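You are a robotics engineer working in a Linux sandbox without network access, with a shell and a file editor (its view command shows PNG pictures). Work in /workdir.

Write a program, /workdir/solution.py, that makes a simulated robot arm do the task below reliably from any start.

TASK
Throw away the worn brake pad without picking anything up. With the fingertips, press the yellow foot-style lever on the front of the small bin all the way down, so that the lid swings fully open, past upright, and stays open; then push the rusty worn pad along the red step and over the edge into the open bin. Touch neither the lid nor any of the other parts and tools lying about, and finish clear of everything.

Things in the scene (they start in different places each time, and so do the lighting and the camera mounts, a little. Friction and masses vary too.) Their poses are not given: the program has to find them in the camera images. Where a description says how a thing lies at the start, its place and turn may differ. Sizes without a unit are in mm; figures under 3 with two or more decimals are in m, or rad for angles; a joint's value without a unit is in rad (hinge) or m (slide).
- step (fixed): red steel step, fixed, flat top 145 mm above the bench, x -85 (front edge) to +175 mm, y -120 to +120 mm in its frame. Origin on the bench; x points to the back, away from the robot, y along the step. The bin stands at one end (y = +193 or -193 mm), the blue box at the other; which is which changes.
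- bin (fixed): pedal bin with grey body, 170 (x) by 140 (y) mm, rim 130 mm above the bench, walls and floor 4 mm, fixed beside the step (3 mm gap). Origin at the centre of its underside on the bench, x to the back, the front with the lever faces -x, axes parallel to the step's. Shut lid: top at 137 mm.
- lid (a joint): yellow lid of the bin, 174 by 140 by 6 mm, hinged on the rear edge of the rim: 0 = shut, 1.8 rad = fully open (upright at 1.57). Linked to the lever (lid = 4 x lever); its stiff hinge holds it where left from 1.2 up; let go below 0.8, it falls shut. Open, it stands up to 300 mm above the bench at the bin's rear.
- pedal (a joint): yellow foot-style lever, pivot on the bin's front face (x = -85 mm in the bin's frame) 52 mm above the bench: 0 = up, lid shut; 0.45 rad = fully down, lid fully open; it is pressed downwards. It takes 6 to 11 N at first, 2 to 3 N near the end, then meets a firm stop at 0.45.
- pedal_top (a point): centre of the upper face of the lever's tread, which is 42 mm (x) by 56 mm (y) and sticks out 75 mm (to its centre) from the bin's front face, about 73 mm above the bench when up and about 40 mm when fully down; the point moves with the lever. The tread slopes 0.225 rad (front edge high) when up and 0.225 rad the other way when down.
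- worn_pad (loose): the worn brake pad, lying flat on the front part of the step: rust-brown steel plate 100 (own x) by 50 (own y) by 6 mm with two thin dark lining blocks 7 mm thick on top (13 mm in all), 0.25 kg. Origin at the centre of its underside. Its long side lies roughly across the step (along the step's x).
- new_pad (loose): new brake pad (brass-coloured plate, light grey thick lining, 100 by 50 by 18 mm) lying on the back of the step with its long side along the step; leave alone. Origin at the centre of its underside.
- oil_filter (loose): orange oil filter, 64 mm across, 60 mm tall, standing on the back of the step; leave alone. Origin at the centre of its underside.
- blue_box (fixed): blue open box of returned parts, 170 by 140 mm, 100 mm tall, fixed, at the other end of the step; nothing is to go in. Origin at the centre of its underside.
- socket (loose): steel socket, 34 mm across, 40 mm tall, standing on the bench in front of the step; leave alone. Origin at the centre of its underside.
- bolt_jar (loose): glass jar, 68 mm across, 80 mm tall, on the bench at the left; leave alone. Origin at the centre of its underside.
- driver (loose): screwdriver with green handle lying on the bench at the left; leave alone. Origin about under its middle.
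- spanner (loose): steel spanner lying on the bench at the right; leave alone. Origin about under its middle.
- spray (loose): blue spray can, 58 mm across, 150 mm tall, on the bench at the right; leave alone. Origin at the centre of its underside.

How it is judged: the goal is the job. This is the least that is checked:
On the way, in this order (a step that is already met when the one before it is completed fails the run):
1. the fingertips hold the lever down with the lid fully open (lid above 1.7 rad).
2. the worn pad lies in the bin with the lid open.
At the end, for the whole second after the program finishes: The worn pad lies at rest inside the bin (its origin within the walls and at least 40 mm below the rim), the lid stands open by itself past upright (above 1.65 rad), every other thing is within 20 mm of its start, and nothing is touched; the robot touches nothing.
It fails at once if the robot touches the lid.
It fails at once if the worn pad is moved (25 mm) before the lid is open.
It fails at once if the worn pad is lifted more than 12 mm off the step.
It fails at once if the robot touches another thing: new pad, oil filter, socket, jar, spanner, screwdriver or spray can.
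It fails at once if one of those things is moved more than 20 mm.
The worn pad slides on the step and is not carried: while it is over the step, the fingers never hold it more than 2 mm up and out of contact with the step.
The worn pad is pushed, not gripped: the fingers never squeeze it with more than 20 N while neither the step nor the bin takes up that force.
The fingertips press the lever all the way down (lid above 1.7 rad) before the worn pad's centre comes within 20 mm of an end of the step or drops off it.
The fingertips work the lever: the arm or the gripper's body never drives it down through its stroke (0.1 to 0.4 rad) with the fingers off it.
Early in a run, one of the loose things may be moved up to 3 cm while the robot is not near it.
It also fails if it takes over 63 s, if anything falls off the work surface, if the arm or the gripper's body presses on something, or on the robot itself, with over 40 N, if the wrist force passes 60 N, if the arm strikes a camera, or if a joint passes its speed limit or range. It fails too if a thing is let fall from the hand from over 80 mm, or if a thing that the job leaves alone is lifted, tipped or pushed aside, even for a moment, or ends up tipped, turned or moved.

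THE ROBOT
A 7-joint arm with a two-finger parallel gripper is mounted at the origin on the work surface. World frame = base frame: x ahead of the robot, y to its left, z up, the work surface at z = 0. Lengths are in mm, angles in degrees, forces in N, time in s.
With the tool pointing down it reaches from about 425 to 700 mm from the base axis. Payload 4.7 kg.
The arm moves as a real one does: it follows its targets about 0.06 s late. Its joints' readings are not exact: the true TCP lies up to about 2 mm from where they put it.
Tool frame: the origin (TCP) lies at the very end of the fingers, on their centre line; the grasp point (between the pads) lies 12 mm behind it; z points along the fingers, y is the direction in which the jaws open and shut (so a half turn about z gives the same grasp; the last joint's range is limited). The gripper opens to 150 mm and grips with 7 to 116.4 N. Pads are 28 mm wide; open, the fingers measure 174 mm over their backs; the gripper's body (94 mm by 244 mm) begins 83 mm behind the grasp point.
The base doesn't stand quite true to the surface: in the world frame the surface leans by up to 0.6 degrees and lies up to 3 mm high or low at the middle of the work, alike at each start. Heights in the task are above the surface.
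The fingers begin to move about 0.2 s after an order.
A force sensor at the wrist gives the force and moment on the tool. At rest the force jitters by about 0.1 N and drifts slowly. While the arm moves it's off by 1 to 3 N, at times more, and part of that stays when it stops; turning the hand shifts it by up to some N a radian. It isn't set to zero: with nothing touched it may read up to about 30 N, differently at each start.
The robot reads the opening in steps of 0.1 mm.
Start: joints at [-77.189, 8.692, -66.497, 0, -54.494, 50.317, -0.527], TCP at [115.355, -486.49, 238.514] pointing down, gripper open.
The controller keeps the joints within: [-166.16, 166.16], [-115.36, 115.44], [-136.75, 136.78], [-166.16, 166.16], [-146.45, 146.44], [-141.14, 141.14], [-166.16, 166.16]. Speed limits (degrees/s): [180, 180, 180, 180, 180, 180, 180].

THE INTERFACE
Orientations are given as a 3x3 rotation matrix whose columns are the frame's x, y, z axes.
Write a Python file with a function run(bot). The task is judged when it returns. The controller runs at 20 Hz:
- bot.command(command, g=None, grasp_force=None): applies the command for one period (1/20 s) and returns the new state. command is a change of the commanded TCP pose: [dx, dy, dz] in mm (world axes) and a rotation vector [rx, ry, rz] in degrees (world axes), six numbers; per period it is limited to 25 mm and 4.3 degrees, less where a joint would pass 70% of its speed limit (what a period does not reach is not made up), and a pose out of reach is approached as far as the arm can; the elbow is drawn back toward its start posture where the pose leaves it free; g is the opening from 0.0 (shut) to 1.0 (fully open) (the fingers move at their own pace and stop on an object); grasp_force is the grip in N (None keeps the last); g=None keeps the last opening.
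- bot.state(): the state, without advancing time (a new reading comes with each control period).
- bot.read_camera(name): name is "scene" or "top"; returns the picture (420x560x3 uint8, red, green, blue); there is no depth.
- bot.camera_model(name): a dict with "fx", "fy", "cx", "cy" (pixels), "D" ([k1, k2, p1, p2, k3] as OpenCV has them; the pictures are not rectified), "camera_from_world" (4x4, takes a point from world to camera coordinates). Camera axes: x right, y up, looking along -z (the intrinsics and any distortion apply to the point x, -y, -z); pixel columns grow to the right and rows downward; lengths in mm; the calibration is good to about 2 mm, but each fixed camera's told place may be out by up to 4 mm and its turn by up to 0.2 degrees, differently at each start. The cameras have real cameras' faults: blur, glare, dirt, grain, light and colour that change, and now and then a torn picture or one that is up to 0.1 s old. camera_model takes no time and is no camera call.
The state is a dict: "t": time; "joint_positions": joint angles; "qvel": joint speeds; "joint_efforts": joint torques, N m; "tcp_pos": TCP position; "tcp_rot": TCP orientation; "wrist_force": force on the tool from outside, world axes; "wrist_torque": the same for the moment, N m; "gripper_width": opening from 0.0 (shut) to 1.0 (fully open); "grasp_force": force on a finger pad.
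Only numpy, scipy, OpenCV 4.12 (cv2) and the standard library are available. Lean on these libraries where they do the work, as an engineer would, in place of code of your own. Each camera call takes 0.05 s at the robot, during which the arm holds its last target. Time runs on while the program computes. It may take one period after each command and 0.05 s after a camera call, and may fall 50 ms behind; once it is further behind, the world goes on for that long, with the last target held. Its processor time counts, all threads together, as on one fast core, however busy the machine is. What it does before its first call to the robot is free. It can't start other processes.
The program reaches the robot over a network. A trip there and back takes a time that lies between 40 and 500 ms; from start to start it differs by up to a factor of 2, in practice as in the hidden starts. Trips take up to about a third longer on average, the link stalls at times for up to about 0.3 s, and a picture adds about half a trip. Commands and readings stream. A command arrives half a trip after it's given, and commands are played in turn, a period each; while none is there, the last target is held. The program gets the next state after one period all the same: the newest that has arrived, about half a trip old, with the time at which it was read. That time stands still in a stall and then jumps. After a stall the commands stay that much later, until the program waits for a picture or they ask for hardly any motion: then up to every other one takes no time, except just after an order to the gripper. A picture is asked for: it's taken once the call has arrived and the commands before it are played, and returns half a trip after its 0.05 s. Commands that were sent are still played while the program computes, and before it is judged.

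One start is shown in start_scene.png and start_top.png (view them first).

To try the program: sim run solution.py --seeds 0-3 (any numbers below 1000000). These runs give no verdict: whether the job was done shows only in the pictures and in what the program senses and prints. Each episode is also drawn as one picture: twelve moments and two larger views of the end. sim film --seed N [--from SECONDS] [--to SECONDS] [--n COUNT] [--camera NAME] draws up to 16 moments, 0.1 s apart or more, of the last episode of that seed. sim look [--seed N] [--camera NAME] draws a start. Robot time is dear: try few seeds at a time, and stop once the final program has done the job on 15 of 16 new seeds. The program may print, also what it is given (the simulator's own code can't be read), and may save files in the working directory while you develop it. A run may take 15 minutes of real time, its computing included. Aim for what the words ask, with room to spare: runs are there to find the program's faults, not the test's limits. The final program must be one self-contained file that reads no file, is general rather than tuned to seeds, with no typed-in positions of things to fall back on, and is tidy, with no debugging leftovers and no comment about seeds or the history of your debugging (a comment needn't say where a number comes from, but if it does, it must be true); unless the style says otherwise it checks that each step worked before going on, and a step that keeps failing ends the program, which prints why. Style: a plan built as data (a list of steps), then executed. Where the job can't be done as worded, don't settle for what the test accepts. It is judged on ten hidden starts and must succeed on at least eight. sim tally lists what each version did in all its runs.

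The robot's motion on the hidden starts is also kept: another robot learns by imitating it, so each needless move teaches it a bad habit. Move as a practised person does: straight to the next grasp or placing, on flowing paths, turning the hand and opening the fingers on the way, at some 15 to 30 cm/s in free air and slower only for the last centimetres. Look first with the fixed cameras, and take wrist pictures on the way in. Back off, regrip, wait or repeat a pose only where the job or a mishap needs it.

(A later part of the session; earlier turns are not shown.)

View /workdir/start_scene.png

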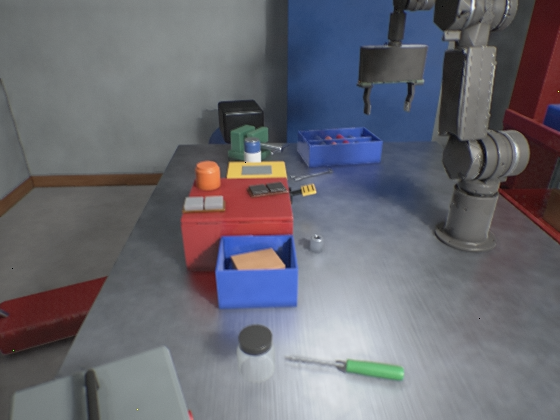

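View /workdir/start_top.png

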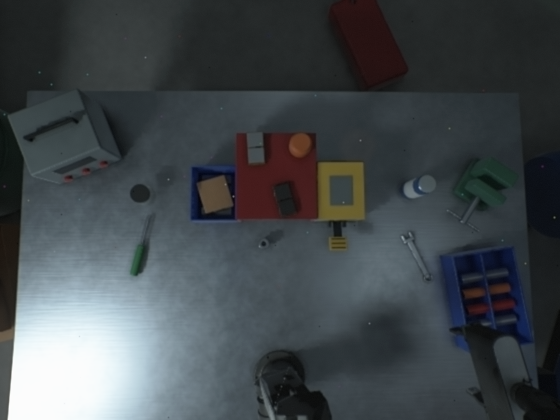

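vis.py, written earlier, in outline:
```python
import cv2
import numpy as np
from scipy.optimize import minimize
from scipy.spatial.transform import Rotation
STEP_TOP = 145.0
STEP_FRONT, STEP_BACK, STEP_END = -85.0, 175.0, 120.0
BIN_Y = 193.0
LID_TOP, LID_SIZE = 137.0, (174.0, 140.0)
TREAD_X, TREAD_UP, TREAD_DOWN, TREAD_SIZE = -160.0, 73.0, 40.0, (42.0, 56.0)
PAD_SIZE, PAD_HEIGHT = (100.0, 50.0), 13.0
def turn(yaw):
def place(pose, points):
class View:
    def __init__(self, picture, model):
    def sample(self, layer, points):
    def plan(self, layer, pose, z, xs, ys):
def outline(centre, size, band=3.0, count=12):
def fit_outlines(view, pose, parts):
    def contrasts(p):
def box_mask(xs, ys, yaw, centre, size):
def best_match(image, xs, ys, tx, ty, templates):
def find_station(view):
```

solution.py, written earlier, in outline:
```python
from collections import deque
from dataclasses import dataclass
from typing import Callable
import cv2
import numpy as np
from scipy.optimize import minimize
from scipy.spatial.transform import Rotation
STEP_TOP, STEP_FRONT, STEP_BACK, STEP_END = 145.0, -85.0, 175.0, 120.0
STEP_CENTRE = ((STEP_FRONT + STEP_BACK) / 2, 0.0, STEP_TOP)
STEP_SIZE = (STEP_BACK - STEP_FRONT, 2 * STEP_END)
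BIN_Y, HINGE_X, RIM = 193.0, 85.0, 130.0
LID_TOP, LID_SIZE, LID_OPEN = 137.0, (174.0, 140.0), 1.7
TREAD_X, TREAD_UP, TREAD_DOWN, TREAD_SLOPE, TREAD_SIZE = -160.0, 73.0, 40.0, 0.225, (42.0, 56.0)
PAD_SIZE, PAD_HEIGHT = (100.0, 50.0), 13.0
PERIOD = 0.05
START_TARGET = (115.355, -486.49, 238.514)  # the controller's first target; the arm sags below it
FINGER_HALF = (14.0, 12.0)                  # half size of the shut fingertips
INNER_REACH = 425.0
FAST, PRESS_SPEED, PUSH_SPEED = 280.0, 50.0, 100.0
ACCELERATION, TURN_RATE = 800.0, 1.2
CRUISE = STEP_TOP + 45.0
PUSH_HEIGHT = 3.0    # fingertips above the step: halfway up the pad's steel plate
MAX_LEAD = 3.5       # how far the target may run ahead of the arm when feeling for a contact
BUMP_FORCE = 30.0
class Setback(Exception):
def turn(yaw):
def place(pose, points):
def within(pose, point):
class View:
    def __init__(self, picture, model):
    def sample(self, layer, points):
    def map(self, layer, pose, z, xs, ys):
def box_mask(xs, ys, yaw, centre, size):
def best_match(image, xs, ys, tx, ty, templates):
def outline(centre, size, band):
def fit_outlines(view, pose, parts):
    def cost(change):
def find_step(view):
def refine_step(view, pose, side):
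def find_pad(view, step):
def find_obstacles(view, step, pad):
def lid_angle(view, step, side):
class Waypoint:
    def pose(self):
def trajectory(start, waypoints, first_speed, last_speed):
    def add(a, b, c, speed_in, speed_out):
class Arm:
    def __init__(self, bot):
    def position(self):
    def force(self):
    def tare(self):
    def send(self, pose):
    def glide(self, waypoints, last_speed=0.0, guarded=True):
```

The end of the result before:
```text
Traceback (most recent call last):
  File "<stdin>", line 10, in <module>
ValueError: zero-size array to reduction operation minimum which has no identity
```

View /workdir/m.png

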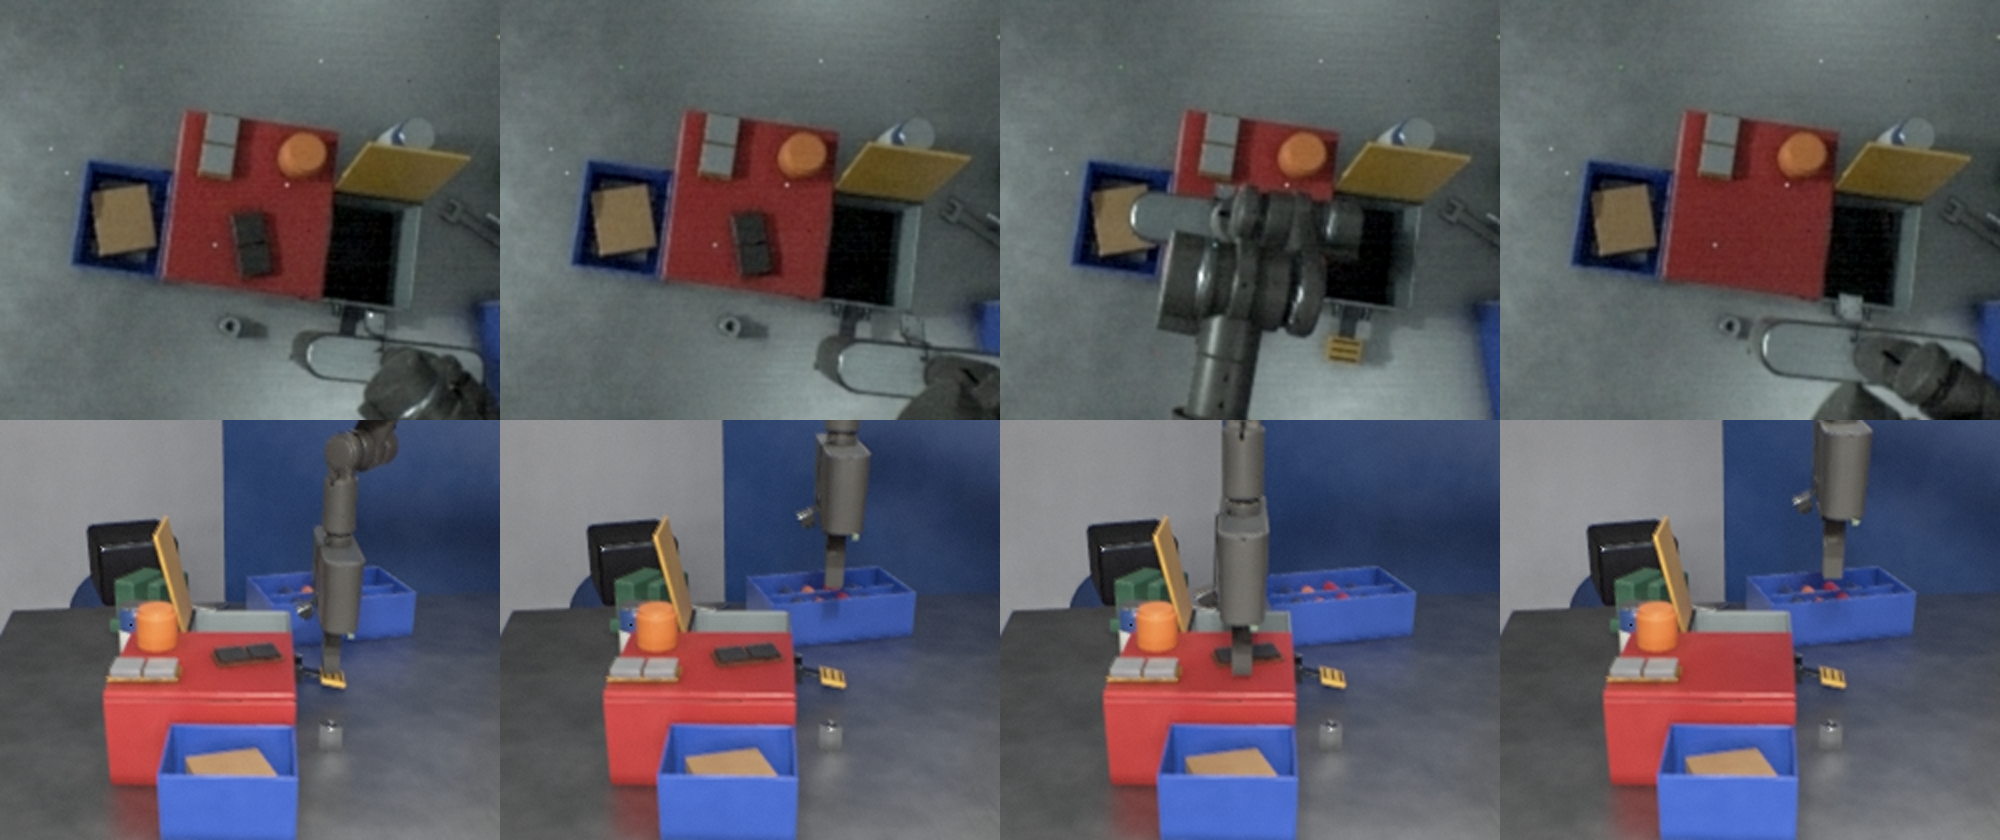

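```bash
cd /workdir; cat > tv2.py <<'E'
from solution import *
import pickle,glob
m=pickle.load(open('/workdir/data/cap0.pkl','rb'))['top_m']
import vis
o=[]
for f in sorted(glob.glob('/workdir/looks/top_*.png')):
    im=cv2.imread(f)[...,::-1]; v=View(im,m); st,side=find_step(v); st=refine_step(v,st,side); pad=find_pad(v,st); ob=find_obstacles(v,st,pad)
    v2=vis.View(im,m); s2=vis.find_station(v2)[0]; p2=vis.find_pad(v2,s2)[0]
    o.append([*abs(st-s2),*abs(pad-p2),ob[ob[:,1]>0,0].min(initial=999),ob[ob[:,1]<0,0].min(initial=999),lid_angle(v,st,side)])
    if max(o[-1][6:8])>105 or min(o[-1][6:8])<60 or max(o[-1][:6])>2 or o[-1][8]: print(f,np.round(o[-1],2))
o=np.array(o); np.set_printoptions(precision=2,suppress=True,linewidth=200); print(o.min(0),o.max(0)); print(o[:,6:8].T)
L,P,m,ms,st,side=pickle.load(open('/workdir/data/probe.pkl','rb'))
for k in('start','down','up','end'):
    v=View(P[k+'_top'],m); print(k,lid_angle(v,st,side),find_pad(v,st))
cv2.imwrite('/workdir/m.png',np.hstack([cv2.resize(cv2.convertScaleAbs(cv2.GaussianBlur(P[k+'_top'][195:275,350:420,::-1],(0,0),1),alpha=6),None,fx=6,fy=6) for k in('down','up','end')]))
E
python3 tv2.py
```

View /workdir/m.png

```text
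/workdir/looks/top_0.png [8.00e-02 9.00e-02 0.00e+00 5.00e-02 4.60e-01 1.00e-02 7.80e+01 8.60e+01
 1.32e+00]
/workdir/looks/top_1.png [2.47e+00 2.02e+00 4.00e-02 2.71e+00 2.98e+00 3.00e-02 1.00e+02 7.20e+01
 1.41e+00]
/workdir/looks/top_10.png [1.00e-02 1.50e-01 0.00e+00 1.06e+01 2.45e+00 3.00e-02 7.40e+01 1.00e+02
 1.32e+00]
/workdir/looks/top_100.png [1.30e-01 1.90e-01 1.00e-02 1.10e-01 3.10e-01 1.00e-02 9.80e+01 8.00e+01
 1.38e+00]
/workdir/looks/top_101.png [1.09e+00 2.60e-01 0.00e+00 1.91e+00 3.00e-01 1.00e-02 7.60e+01 9.80e+01
 1.30e+00]
/workdir/looks/top_102.png [7.00e-02 9.00e-02 0.00e+00 2.70e-01 1.00e-01 0.00e+00 9.40e+01 6.80e+01
 1.31e+00]
/workdir/looks/top_103.png [3.00e-01 6.00e-02 0.00e+00 1.00e-01 3.00e-01 0.00e+00 9.60e+01 7.20e+01
 1.34e+00]
/workdir/looks/top_104.png [1.80e-01 7.00e-02 0.00e+00 9.90e+00 3.50e-01 1.00e-02 7.40e+01 9.80e+01
 1.32e+00]
/workdir/looks/top_105.png [0.00e+00 0.00e+00 0.00e+00 2.00e-02 9.00e-02 1.00e-02 1.02e+02 7.40e+01
 1.31e+00]
/workdir/looks/top_106.png [9.00e-02 3.10e-01 0.00e+00 4.00e-01 2.50e-01 0.00e+00 1.02e+02 7.80e+01
 1.36e+00]
/workdir/looks/top_107.png [2.800e-01 1.800e-01 0.000e+00 1.518e+01 7.300e-01 2.000e-02 6.800e+01
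 9.800e+01 1.360e+00]
/workdir/looks/top_108.png [7.00e-02 1.90e-01 0.00e+00 1.80e-01 1.50e-01 0.00e+00 7.40e+01 9.80e+01
 1.35e+00]
/workdir/looks/top_109.png [1.00e-02 1.50e-01 0.00e+00 3.80e-01 2.80e-01 1.00e-02 7.40e+01 9.60e+01
 1.42e+00]
/workdir/looks/top_11.png [2.80e-01 3.50e-01 0.00e+00 6.10e-01 6.00e-02 1.00e-02 7.20e+01 9.40e+01
 1.41e+00]
/workdir/looks/top_110.png [1.40e-01 3.00e-02 0.00e+00 1.10e-01 6.00e-02 0.00e+00 1.02e+02 8.00e+01
 1.38e+00]
/workdir/looks/top_111.png [3.90e-01 9.00e-02 0.00e+00 5.30e-01 1.50e-01 0.00e+00 7.40e+01 9.40e+01
 1.37e+00]
/workdir/looks/top_112.png [9.80e-01 8.60e-01 1.00e-02 8.80e-01 9.10e-01 1.00e-02 7.60e+01 9.80e+01
 1.34e+00]
/workdir/looks/top_113.png [  0.28   0.11   0.     0.24   0.23   0.   104.    66.     1.4 ]
/workdir/looks/top_114.png [3.61e+00 3.30e-01 1.00e-02 3.77e+00 1.90e-01 1.00e-02 1.00e+02 8.00e+01
 1.32e+00]
/workdir/looks/top_115.png [2.30e-01 6.00e-02 0.00e+00 6.00e-02 4.00e-02 1.00e-02 1.10e+02 7.20e+01
 1.39e+00]
/workdir/looks/top_116.png [6.00e-02 7.00e-02 0.00e+00 3.10e-01 2.60e-01 1.00e-02 8.00e+01 1.06e+02
 1.40e+00]
/workdir/looks/top_117.png [2.00e-02 5.00e-02 0.00e+00 2.00e-02 2.30e-01 0.00e+00 7.20e+01 8.80e+01
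 1.35e+00]
/workdir/looks/top_118.png [  0.25   0.2    0.     0.22   0.     0.    78.   102.     1.32]
/workdir/looks/top_119.png [1.20e-01 7.00e-02 0.00e+00 6.40e-01 3.70e-01 2.00e-02 9.60e+01 6.80e+01
 1.37e+00]
/workdir/looks/top_12.png [2.40e-01 1.00e-02 0.00e+00 5.20e-01 2.00e-02 1.00e-02 8.80e+01 1.08e+02
 1.34e+00]
/workdir/looks/top_120.png [3.56e+00 2.37e+00 2.00e-02 2.99e+00 2.97e+00 2.00e-02 7.00e+01 1.00e+02
 1.32e+00]
/workdir/looks/top_121.png [2.60e-01 3.00e-01 0.00e+00 5.33e+00 7.90e-01 2.00e-02 7.00e+01 9.40e+01
 1.35e+00]
/workdir/looks/top_122.png [2.80e-01 2.00e-02 0.00e+00 3.00e-01 2.00e-01 0.00e+00 1.02e+02 7.80e+01
 1.30e+00]
/workdir/looks/top_123.png [0.00e+00 0.00e+00 0.00e+00 6.10e-01 3.90e-01 1.00e-02 7.60e+01 9.99e+02
 1.30e+00]
/workdir/looks/top_124.png [1.30e-01 1.20e-01 0.00e+00 2.60e-01 1.50e-01 1.00e-02 1.04e+02 7.60e+01
 1.34e+00]
/workdir/looks/top_125.png [1.88e+00 2.35e+00 2.00e-02 5.10e-01 2.70e+00 3.00e-02 1.04e+02 7.40e+01
 1.30e+00]
/workdir/looks/top_126.png [1.70e-01 1.90e-01 0.00e+00 9.29e+00 2.75e+00 3.00e-02 7.60e+01 1.00e+02
 1.30e+00]
/workdir/looks/top_127.png [5.00e-02 2.40e-01 0.00e+00 1.30e-01 1.00e-02 0.00e+00 1.10e+02 8.20e+01
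 1.33e+00]
/workdir/looks/top_128.png [5.00e-02 2.00e-02 0.00e+00 1.00e-02 6.00e-02 0.00e+00 9.00e+01 7.80e+01
 1.33e+00]
/workdir/looks/top_129.png [8.00e-02 4.00e-02 0.00e+00 1.12e+00 2.20e-01 0.00e+00 9.80e+01 7.20e+01
 1.41e+00]
/workdir/looks/top_13.png [1.90e-01 3.70e-01 0.00e+00 2.70e-01 3.40e-01 1.00e-02 7.20e+01 1.02e+02
 1.33e+00]
/workdir/looks/top_130.png [2.50e-01 1.50e-01 0.00e+00 2.30e-01 1.70e-01 2.00e-02 7.00e+01 9.20e+01
 1.31e+00]
/workdir/looks/top_131.png [4.00e-02 6.00e-02 0.00e+00 4.00e-02 1.00e-01 0.00e+00 9.20e+01 7.00e+01
 1.39e+00]
/workdir/looks/top_132.png [2.00e-01 5.00e-02 0.00e+00 4.70e-01 3.00e-02 0.00e+00 7.40e+01 1.04e+02
 1.39e+00]
/workdir/looks/top_133.png [3.00e-01 4.00e-02 0.00e+00 3.80e-01 2.00e-01 1.00e-02 9.20e+01 7.40e+01
 1.36e+00]
/workdir/looks/top_134.png [  0.3    0.28   0.     0.12   0.4    0.   102.    72.     1.38]
/workdir/looks/top_135.png [9.40e-01 1.70e-01 0.00e+00 1.33e+00 2.00e-01 1.00e-02 1.04e+02 7.60e+01
 1.33e+00]
/workdir/looks/top_136.png [9.0e-02 1.7e-01 0.0e+00 9.6e-01 1.8e-01 0.0e+00 9.4e+01 8.0e+01 1.3e+00]
/workdir/looks/top_137.png [1.20e-01 1.20e-01 0.00e+00 1.00e-02 1.60e-01 2.00e-02 7.80e+01 1.12e+02
 1.30e+00]
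/workdir/looks/top_138.png [1.000e-02 1.000e-01 0.000e+00 1.136e+01 1.820e+00 3.000e-02 8.000e+01
 1.040e+02 1.310e+00]
/workdir/looks/top_139.png [  0.56   0.29   0.     0.52   0.38   0.    82.   100.     1.31]
/workdir/looks/top_14.png [7.00e-02 3.10e-01 0.00e+00 3.70e-01 5.30e-01 0.00e+00 1.06e+02 8.60e+01
 1.36e+00]
/workdir/looks/top_140.png [1.50e-01 2.00e-01 0.00e+00 5.60e-01 9.00e-02 1.00e-02 7.40e+01 1.04e+02
 1.36e+00]
/workdir/looks/top_141.png [ 0.99  0.18  0.    1.14  0.19  0.   96.   80.    1.34]
/workdir/looks/top_142.png [8.00e-02 9.00e-02 0.00e+00 3.60e-01 1.00e-01 0.00e+00 7.00e+01 1.06e+02
 1.30e+00]
/workdir/looks/top_143.png [  0.74   0.22   0.     0.84   0.4    0.   102.    72.     1.36]
/workdir/looks/top_144.png [5.00e-02 2.10e-01 0.00e+00 4.00e-02 1.10e-01 0.00e+00 9.40e+01 7.40e+01
 1.32e+00]
/workdir/looks/top_145.png [8.00e-02 8.00e-02 0.00e+00 5.00e-02 9.00e-02 0.00e+00 1.00e+02 8.00e+01
 1.36e+00]
/workdir/looks/top_146.png [2.80e-01 8.00e-02 0.00e+00 6.80e-01 2.00e-01 1.00e-02 1.02e+02 7.20e+01
 1.33e+00]
/workdir/looks/top_147.png [  0.1    0.25   0.     0.1    0.12   0.    84.   100.     1.3 ]
/workdir/looks/top_148.png [4.90e-01 3.00e-02 0.00e+00 8.50e-01 2.40e-01 0.00e+00 1.18e+02 7.00e+01
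 1.32e+00]
/workdir/looks/top_149.png [1.20e-01 1.50e-01 0.00e+00 2.40e-01 8.00e-02 1.00e-02 1.10e+02 7.80e+01
 1.34e+00]
/workdir/looks/top_15.png [  0.14   0.15   0.     0.26   0.24   0.    74.   110.     1.36]
/workdir/looks/top_150.png [1.30e-01 1.50e-01 0.00e+00 1.10e-01 8.00e-02 1.00e-02 1.02e+02 7.20e+01
 1.32e+00]
/workdir/looks/top_151.png [4.00e-02 2.00e-01 0.00e+00 1.10e-01 2.50e-01 0.00e+00 1.02e+02 6.80e+01
 1.32e+00]
/workdir/looks/top_152.png [  0.42   0.3    0.     0.6    0.28   0.    78.   102.     1.31]
/workdir/looks/top_153.png [4.00e-02 1.80e-01 0.00e+00 1.30e-01 1.50e-01 1.00e-02 7.20e+01 9.99e+02
 1.34e+00]
/workdir/looks/top_154.png [1.00e-02 1.00e-01 0.00e+00 7.22e+00 1.20e+00 1.00e-02 7.20e+01 1.00e+02
 1.34e+00]
/workdir/looks/top_155.png [2.00e-02 1.00e-01 0.00e+00 1.60e-01 1.80e-01 1.00e-02 1.14e+02 8.00e+01
 1.33e+00]
/workdir/looks/top_156.png [2.9e-01 4.5e-01 0.0e+00 2.8e-01 4.4e-01 2.0e-02 9.6e+01 7.0e+01 1.4e+00]
/workdir/looks/top_157.png [1.90e-01 1.50e-01 0.00e+00 6.00e-02 6.10e-01 0.00e+00 7.60e+01 1.08e+02
 1.32e+00]
/workdir/looks/top_158.png [1.00e-02 0.00e+00 0.00e+00 1.00e-02 5.00e-01 0.00e+00 1.08e+02 6.80e+01
 1.32e+00]
/workdir/looks/top_159.png [8.00e-02 1.00e-01 0.00e+00 8.25e+00 1.05e+00 2.00e-02 8.00e+01 1.02e+02
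 1.33e+00]
/workdir/looks/top_160.png [3.10e-01 1.70e-01 0.00e+00 3.50e-01 2.90e-01 1.00e-02 7.00e+01 1.02e+02
 1.32e+00]
/workdir/looks/top_161.png [ 0.15  0.17  0.    0.27  0.15  0.   68.   98.    1.32]
/workdir/looks/top_162.png [1.60e-01 4.00e-02 0.00e+00 2.00e-01 7.00e-02 0.00e+00 1.02e+02 7.40e+01
 1.31e+00]
/workdir/looks/top_163.png [4.50e-01 9.00e-02 0.00e+00 2.40e-01 8.00e-02 0.00e+00 1.02e+02 7.60e+01
 1.30e+00]
/workdir/looks/top_164.png [3.10e-01 5.50e-01 0.00e+00 4.60e-01 6.20e-01 1.00e-02 8.40e+01 1.06e+02
 1.30e+00]
/workdir/looks/top_165.png [2.70e-01 4.00e-02 0.00e+00 3.50e-01 1.30e-01 0.00e+00 9.60e+01 7.40e+01
 1.33e+00]
/workdir/looks/top_166.png [1.10e-01 7.00e-02 0.00e+00 2.10e-01 2.10e-01 1.00e-02 8.20e+01 1.06e+02
 1.39e+00]
/workdir/looks/top_167.png [1.80e-01 1.00e-01 0.00e+00 2.80e-01 8.00e-02 0.00e+00 6.80e+01 9.20e+01
 1.36e+00]
/workdir/looks/top_168.png [  0.5    0.19   0.    10.45   2.98   0.13 100.    74.     1.39]
/workdir/looks/top_169.png [1.05e+00 8.00e-02 0.00e+00 1.08e+00 1.30e-01 1.00e-02 8.40e+01 9.20e+01
 1.40e+00]
/workdir/looks/top_170.png [2.80e-01 1.70e-01 0.00e+00 4.90e-01 3.50e-01 1.00e-02 7.20e+01 1.02e+02
 1.35e+00]
/workdir/looks/top_171.png [1.3e-01 2.2e-01 0.0e+00 2.0e-02 5.6e-01 1.0e-02 8.6e+01 9.8e+01 1.3e+00]
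/workdir/looks/top_172.png [1.60e-01 3.70e-01 0.00e+00 1.10e-01 4.40e-01 1.00e-02 7.60e+01 1.02e+02
 1.40e+00]
/workdir/looks/top_173.png [1.700e-01 2.000e-02 0.000e+00 1.169e+01 2.000e-01 1.000e-01 9.800e+01
 8.200e+01 1.310e+00]
/workdir/looks/top_174.png [9.00e-02 1.00e-02 0.00e+00 1.70e-01 1.00e-02 1.00e-02 1.00e+02 7.60e+01
 1.35e+00]
/workdir/looks/top_175.png [8.0e-02 3.7e-01 0.0e+00 6.5e-01 6.7e-01 0.0e+00 8.6e+01 9.6e+01 1.4e+00]
/workdir/looks/top_176.png [2.10e-01 4.40e-01 0.00e+00 1.00e-02 5.70e-01 1.00e-02 7.60e+01 9.00e+01
 1.34e+00]
/workdir/looks/top_177.png [6.70e-01 1.90e-01 0.00e+00 5.00e-02 1.20e-01 1.00e-02 7.20e+01 1.06e+02
 1.37e+00]
/workdir/looks/top_178.png [1.40e-01 2.60e-01 0.00e+00 7.60e-01 6.50e-01 4.00e-02 1.06e+02 8.20e+01
 1.37e+00]
/workdir/looks/top_179.png [1.00e-01 2.00e-01 0.00e+00 2.40e-01 1.00e-01 1.00e-02 1.08e+02 7.00e+01
 1.33e+00]
/workdir/looks/top_2.png [2.3e-01 8.0e-02 0.0e+00 3.2e-01 5.0e-02 0.0e+00 7.6e+01 9.4e+01 1.4e+00]
/workdir/looks/top_3.png [2.80e-01 7.00e-02 0.00e+00 2.00e-02 3.20e-01 0.00e+00 1.02e+02 8.00e+01
 1.35e+00]
/workdir/looks/top_4.png [3.40e-01 6.00e-02 0.00e+00 2.00e-02 2.00e-02 0.00e+00 8.20e+01 1.06e+02
 1.32e+00]
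/workdir/looks/top_5.png [1.70e-01 2.20e-01 0.00e+00 4.40e-01 2.20e-01 2.00e-02 1.04e+02 7.20e+01
 1.43e+00]
/workdir/looks/top_6.png [1.50e-01 1.00e-02 0.00e+00 3.20e-01 1.90e-01 0.00e+00 6.80e+01 9.00e+01
 1.34e+00]
/workdir/looks/top_7.png [1.00e-02 1.20e-01 0.00e+00 1.10e-01 2.10e-01 0.00e+00 8.20e+01 9.00e+01
 1.32e+00]
/workdir/looks/top_8.png [2.00e-02 1.00e-02 0.00e+00 2.20e-01 5.00e-02 0.00e+00 7.60e+01 9.20e+01
 1.38e+00]
/workdir/looks/top_9.png [  0.46   0.29   0.     0.33   0.25   0.    80.   102.     1.3 ]
[ 0.    0.    0.    0.01  0.    0.   68.   66.    1.3 ] [  3.61   2.37   0.04  15.18   2.98   0.13 118.   999.     1.43]
[[ 78. 100.  74.  98.  76.  94.  96.  74. 102. 102.  68.  74.  74.  72. 102.  74.  76. 104. 100. 110.  80.  72.  78.  96.  88.  70.  70. 102.  76. 104. 104.  76. 110.  90.  98.  72.  70.  92.  74.
   92. 102. 104.  94.  78.  80.  82. 106.  74.  96.  70. 102.  94. 100. 102.  84. 118. 110.  74. 102. 102.  78.  72.  72. 114.  96.  76. 108.  80.  70.  68. 102. 102.  84.  96.  82.  68. 100.  84.
   72.  86.  76.  98. 100.  86.  76.  72. 106. 108.  76. 102.  82. 104.  68.  82.  76.  80.]
 [ 86.  72. 100.  80.  98.  68.  72.  98.  74.  78.  98.  98.  96.  94.  80.  94.  98.  66.  80.  72. 106.  88. 102.  68. 108. 100.  94.  78. 999.  76.  74. 100.  82.  78.  72. 102.  92.  70. 104.
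   74.  72.  76.  80. 112. 104. 100.  86. 104.  80. 106.  72.  74.  80.  72. 100.  70.  78. 110.  72.  68. 102. 999. 100.  80.  70. 108.  68. 102. 102.  98.  74.  76. 106.  74. 106.  92.  74.  92.
  102.  98. 102.  82.  76.  96.  90. 106.  82.  70.  94.  80. 106.  72.  90.  90.  92. 102.]]
start 1.3900000000000001 [-15.87   0.24   0.29]
down 1.7400000000000004 [-15.93  -0.01   0.3 ]
up 1.7400000000000004 [-14.33   0.4    0.3 ]
end 1.7400000000000004 None
```

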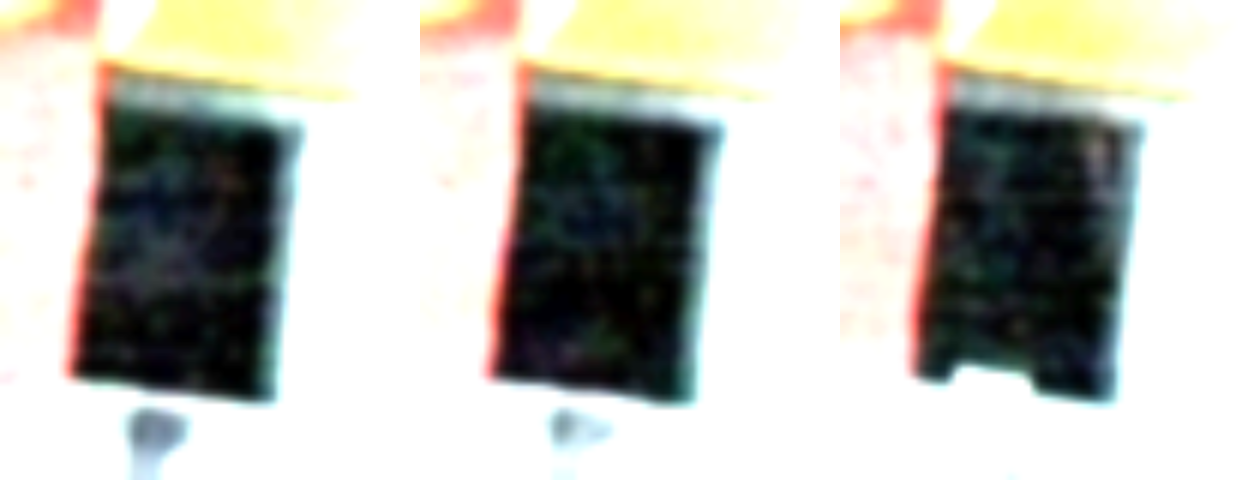

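```bash
cd /workdir; cat > tv3.py <<'E'
from solution import *
import pickle,vis
m=pickle.load(open('/workdir/data/cap0.pkl','rb'))['top_m']
T=[]
sq=np.array([[1,1,0],[1,-1,0],[-1,-1,0],[-1,1,0]])/2
for n in (10,104,107,126,138,168,173,160):
    im=cv2.imread(f'looks/top_{n}.png')[...,::-1]; v=View(im,m); st,side=find_step(v); st=refine_step(v,st,side); pad=find_pad(v,st)
    p2=vis.find_pad(vis.View(im,m),st)[0]
    xs=np.arange(90,-110,-.7);ys=np.arange(80,-80,-.7)
    a=v.map(np.ascontiguousarray(im[...,::-1]),st,155,xs,ys); r=v.map(v.red,st,155,xs,ys); b=cv2.cvtColor(np.uint8(r/r.max()*255),cv2.COLOR_GRAY2BGR)
    for q,c in((pad,(0,255,0)),(p2,(255,255,0))):
        P=place(q,sq*[100,50,0]); cv2.polylines(b,[np.int32(np.c_[(80-P[:,1])/.7,(90-P[:,0])/.7])],True,c)
    T.append(np.vstack([a,b]))
T=np.hstack(T)
L,P,m,ms,st,side=pickle.load(open('/workdir/data/probe.pkl','rb'))
U=[]
for n,mm,(x0,y0) in(('top',m,(345,160)),('scene',ms,(230,95))):
    v=View(P['down_'+n],mm); a=cv2.resize(P['down_'+n][y0:y0+80,x0:x0+110,::-1],None,fx=8,fy=8,interpolation=cv2.INTER_CUBIC)
    for ang,c in((1.7,(0,0,255)),(1.8,(0,255,0))):
        pts=place(st,[[85-r*np.cos(ang),side*193+y,130+r*np.sin(ang)] for r,y in((0,70),(174,70),(174,-70),(0,-70))])
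        px=cv2.projectPoints(pts,v.rvec,v.T[:,3],v.K,v.D)[0][:,0]
        cv2.polylines(a,[np.int32((px-[x0,y0]+.5)*8)],True,c)
    U.append(a)
U=np.hstack(U); cv2.imwrite('m.png',np.vstack([T[:,:U.shape[1]],U]))
E
python3 tv3.py
```

View /workdir/m.png

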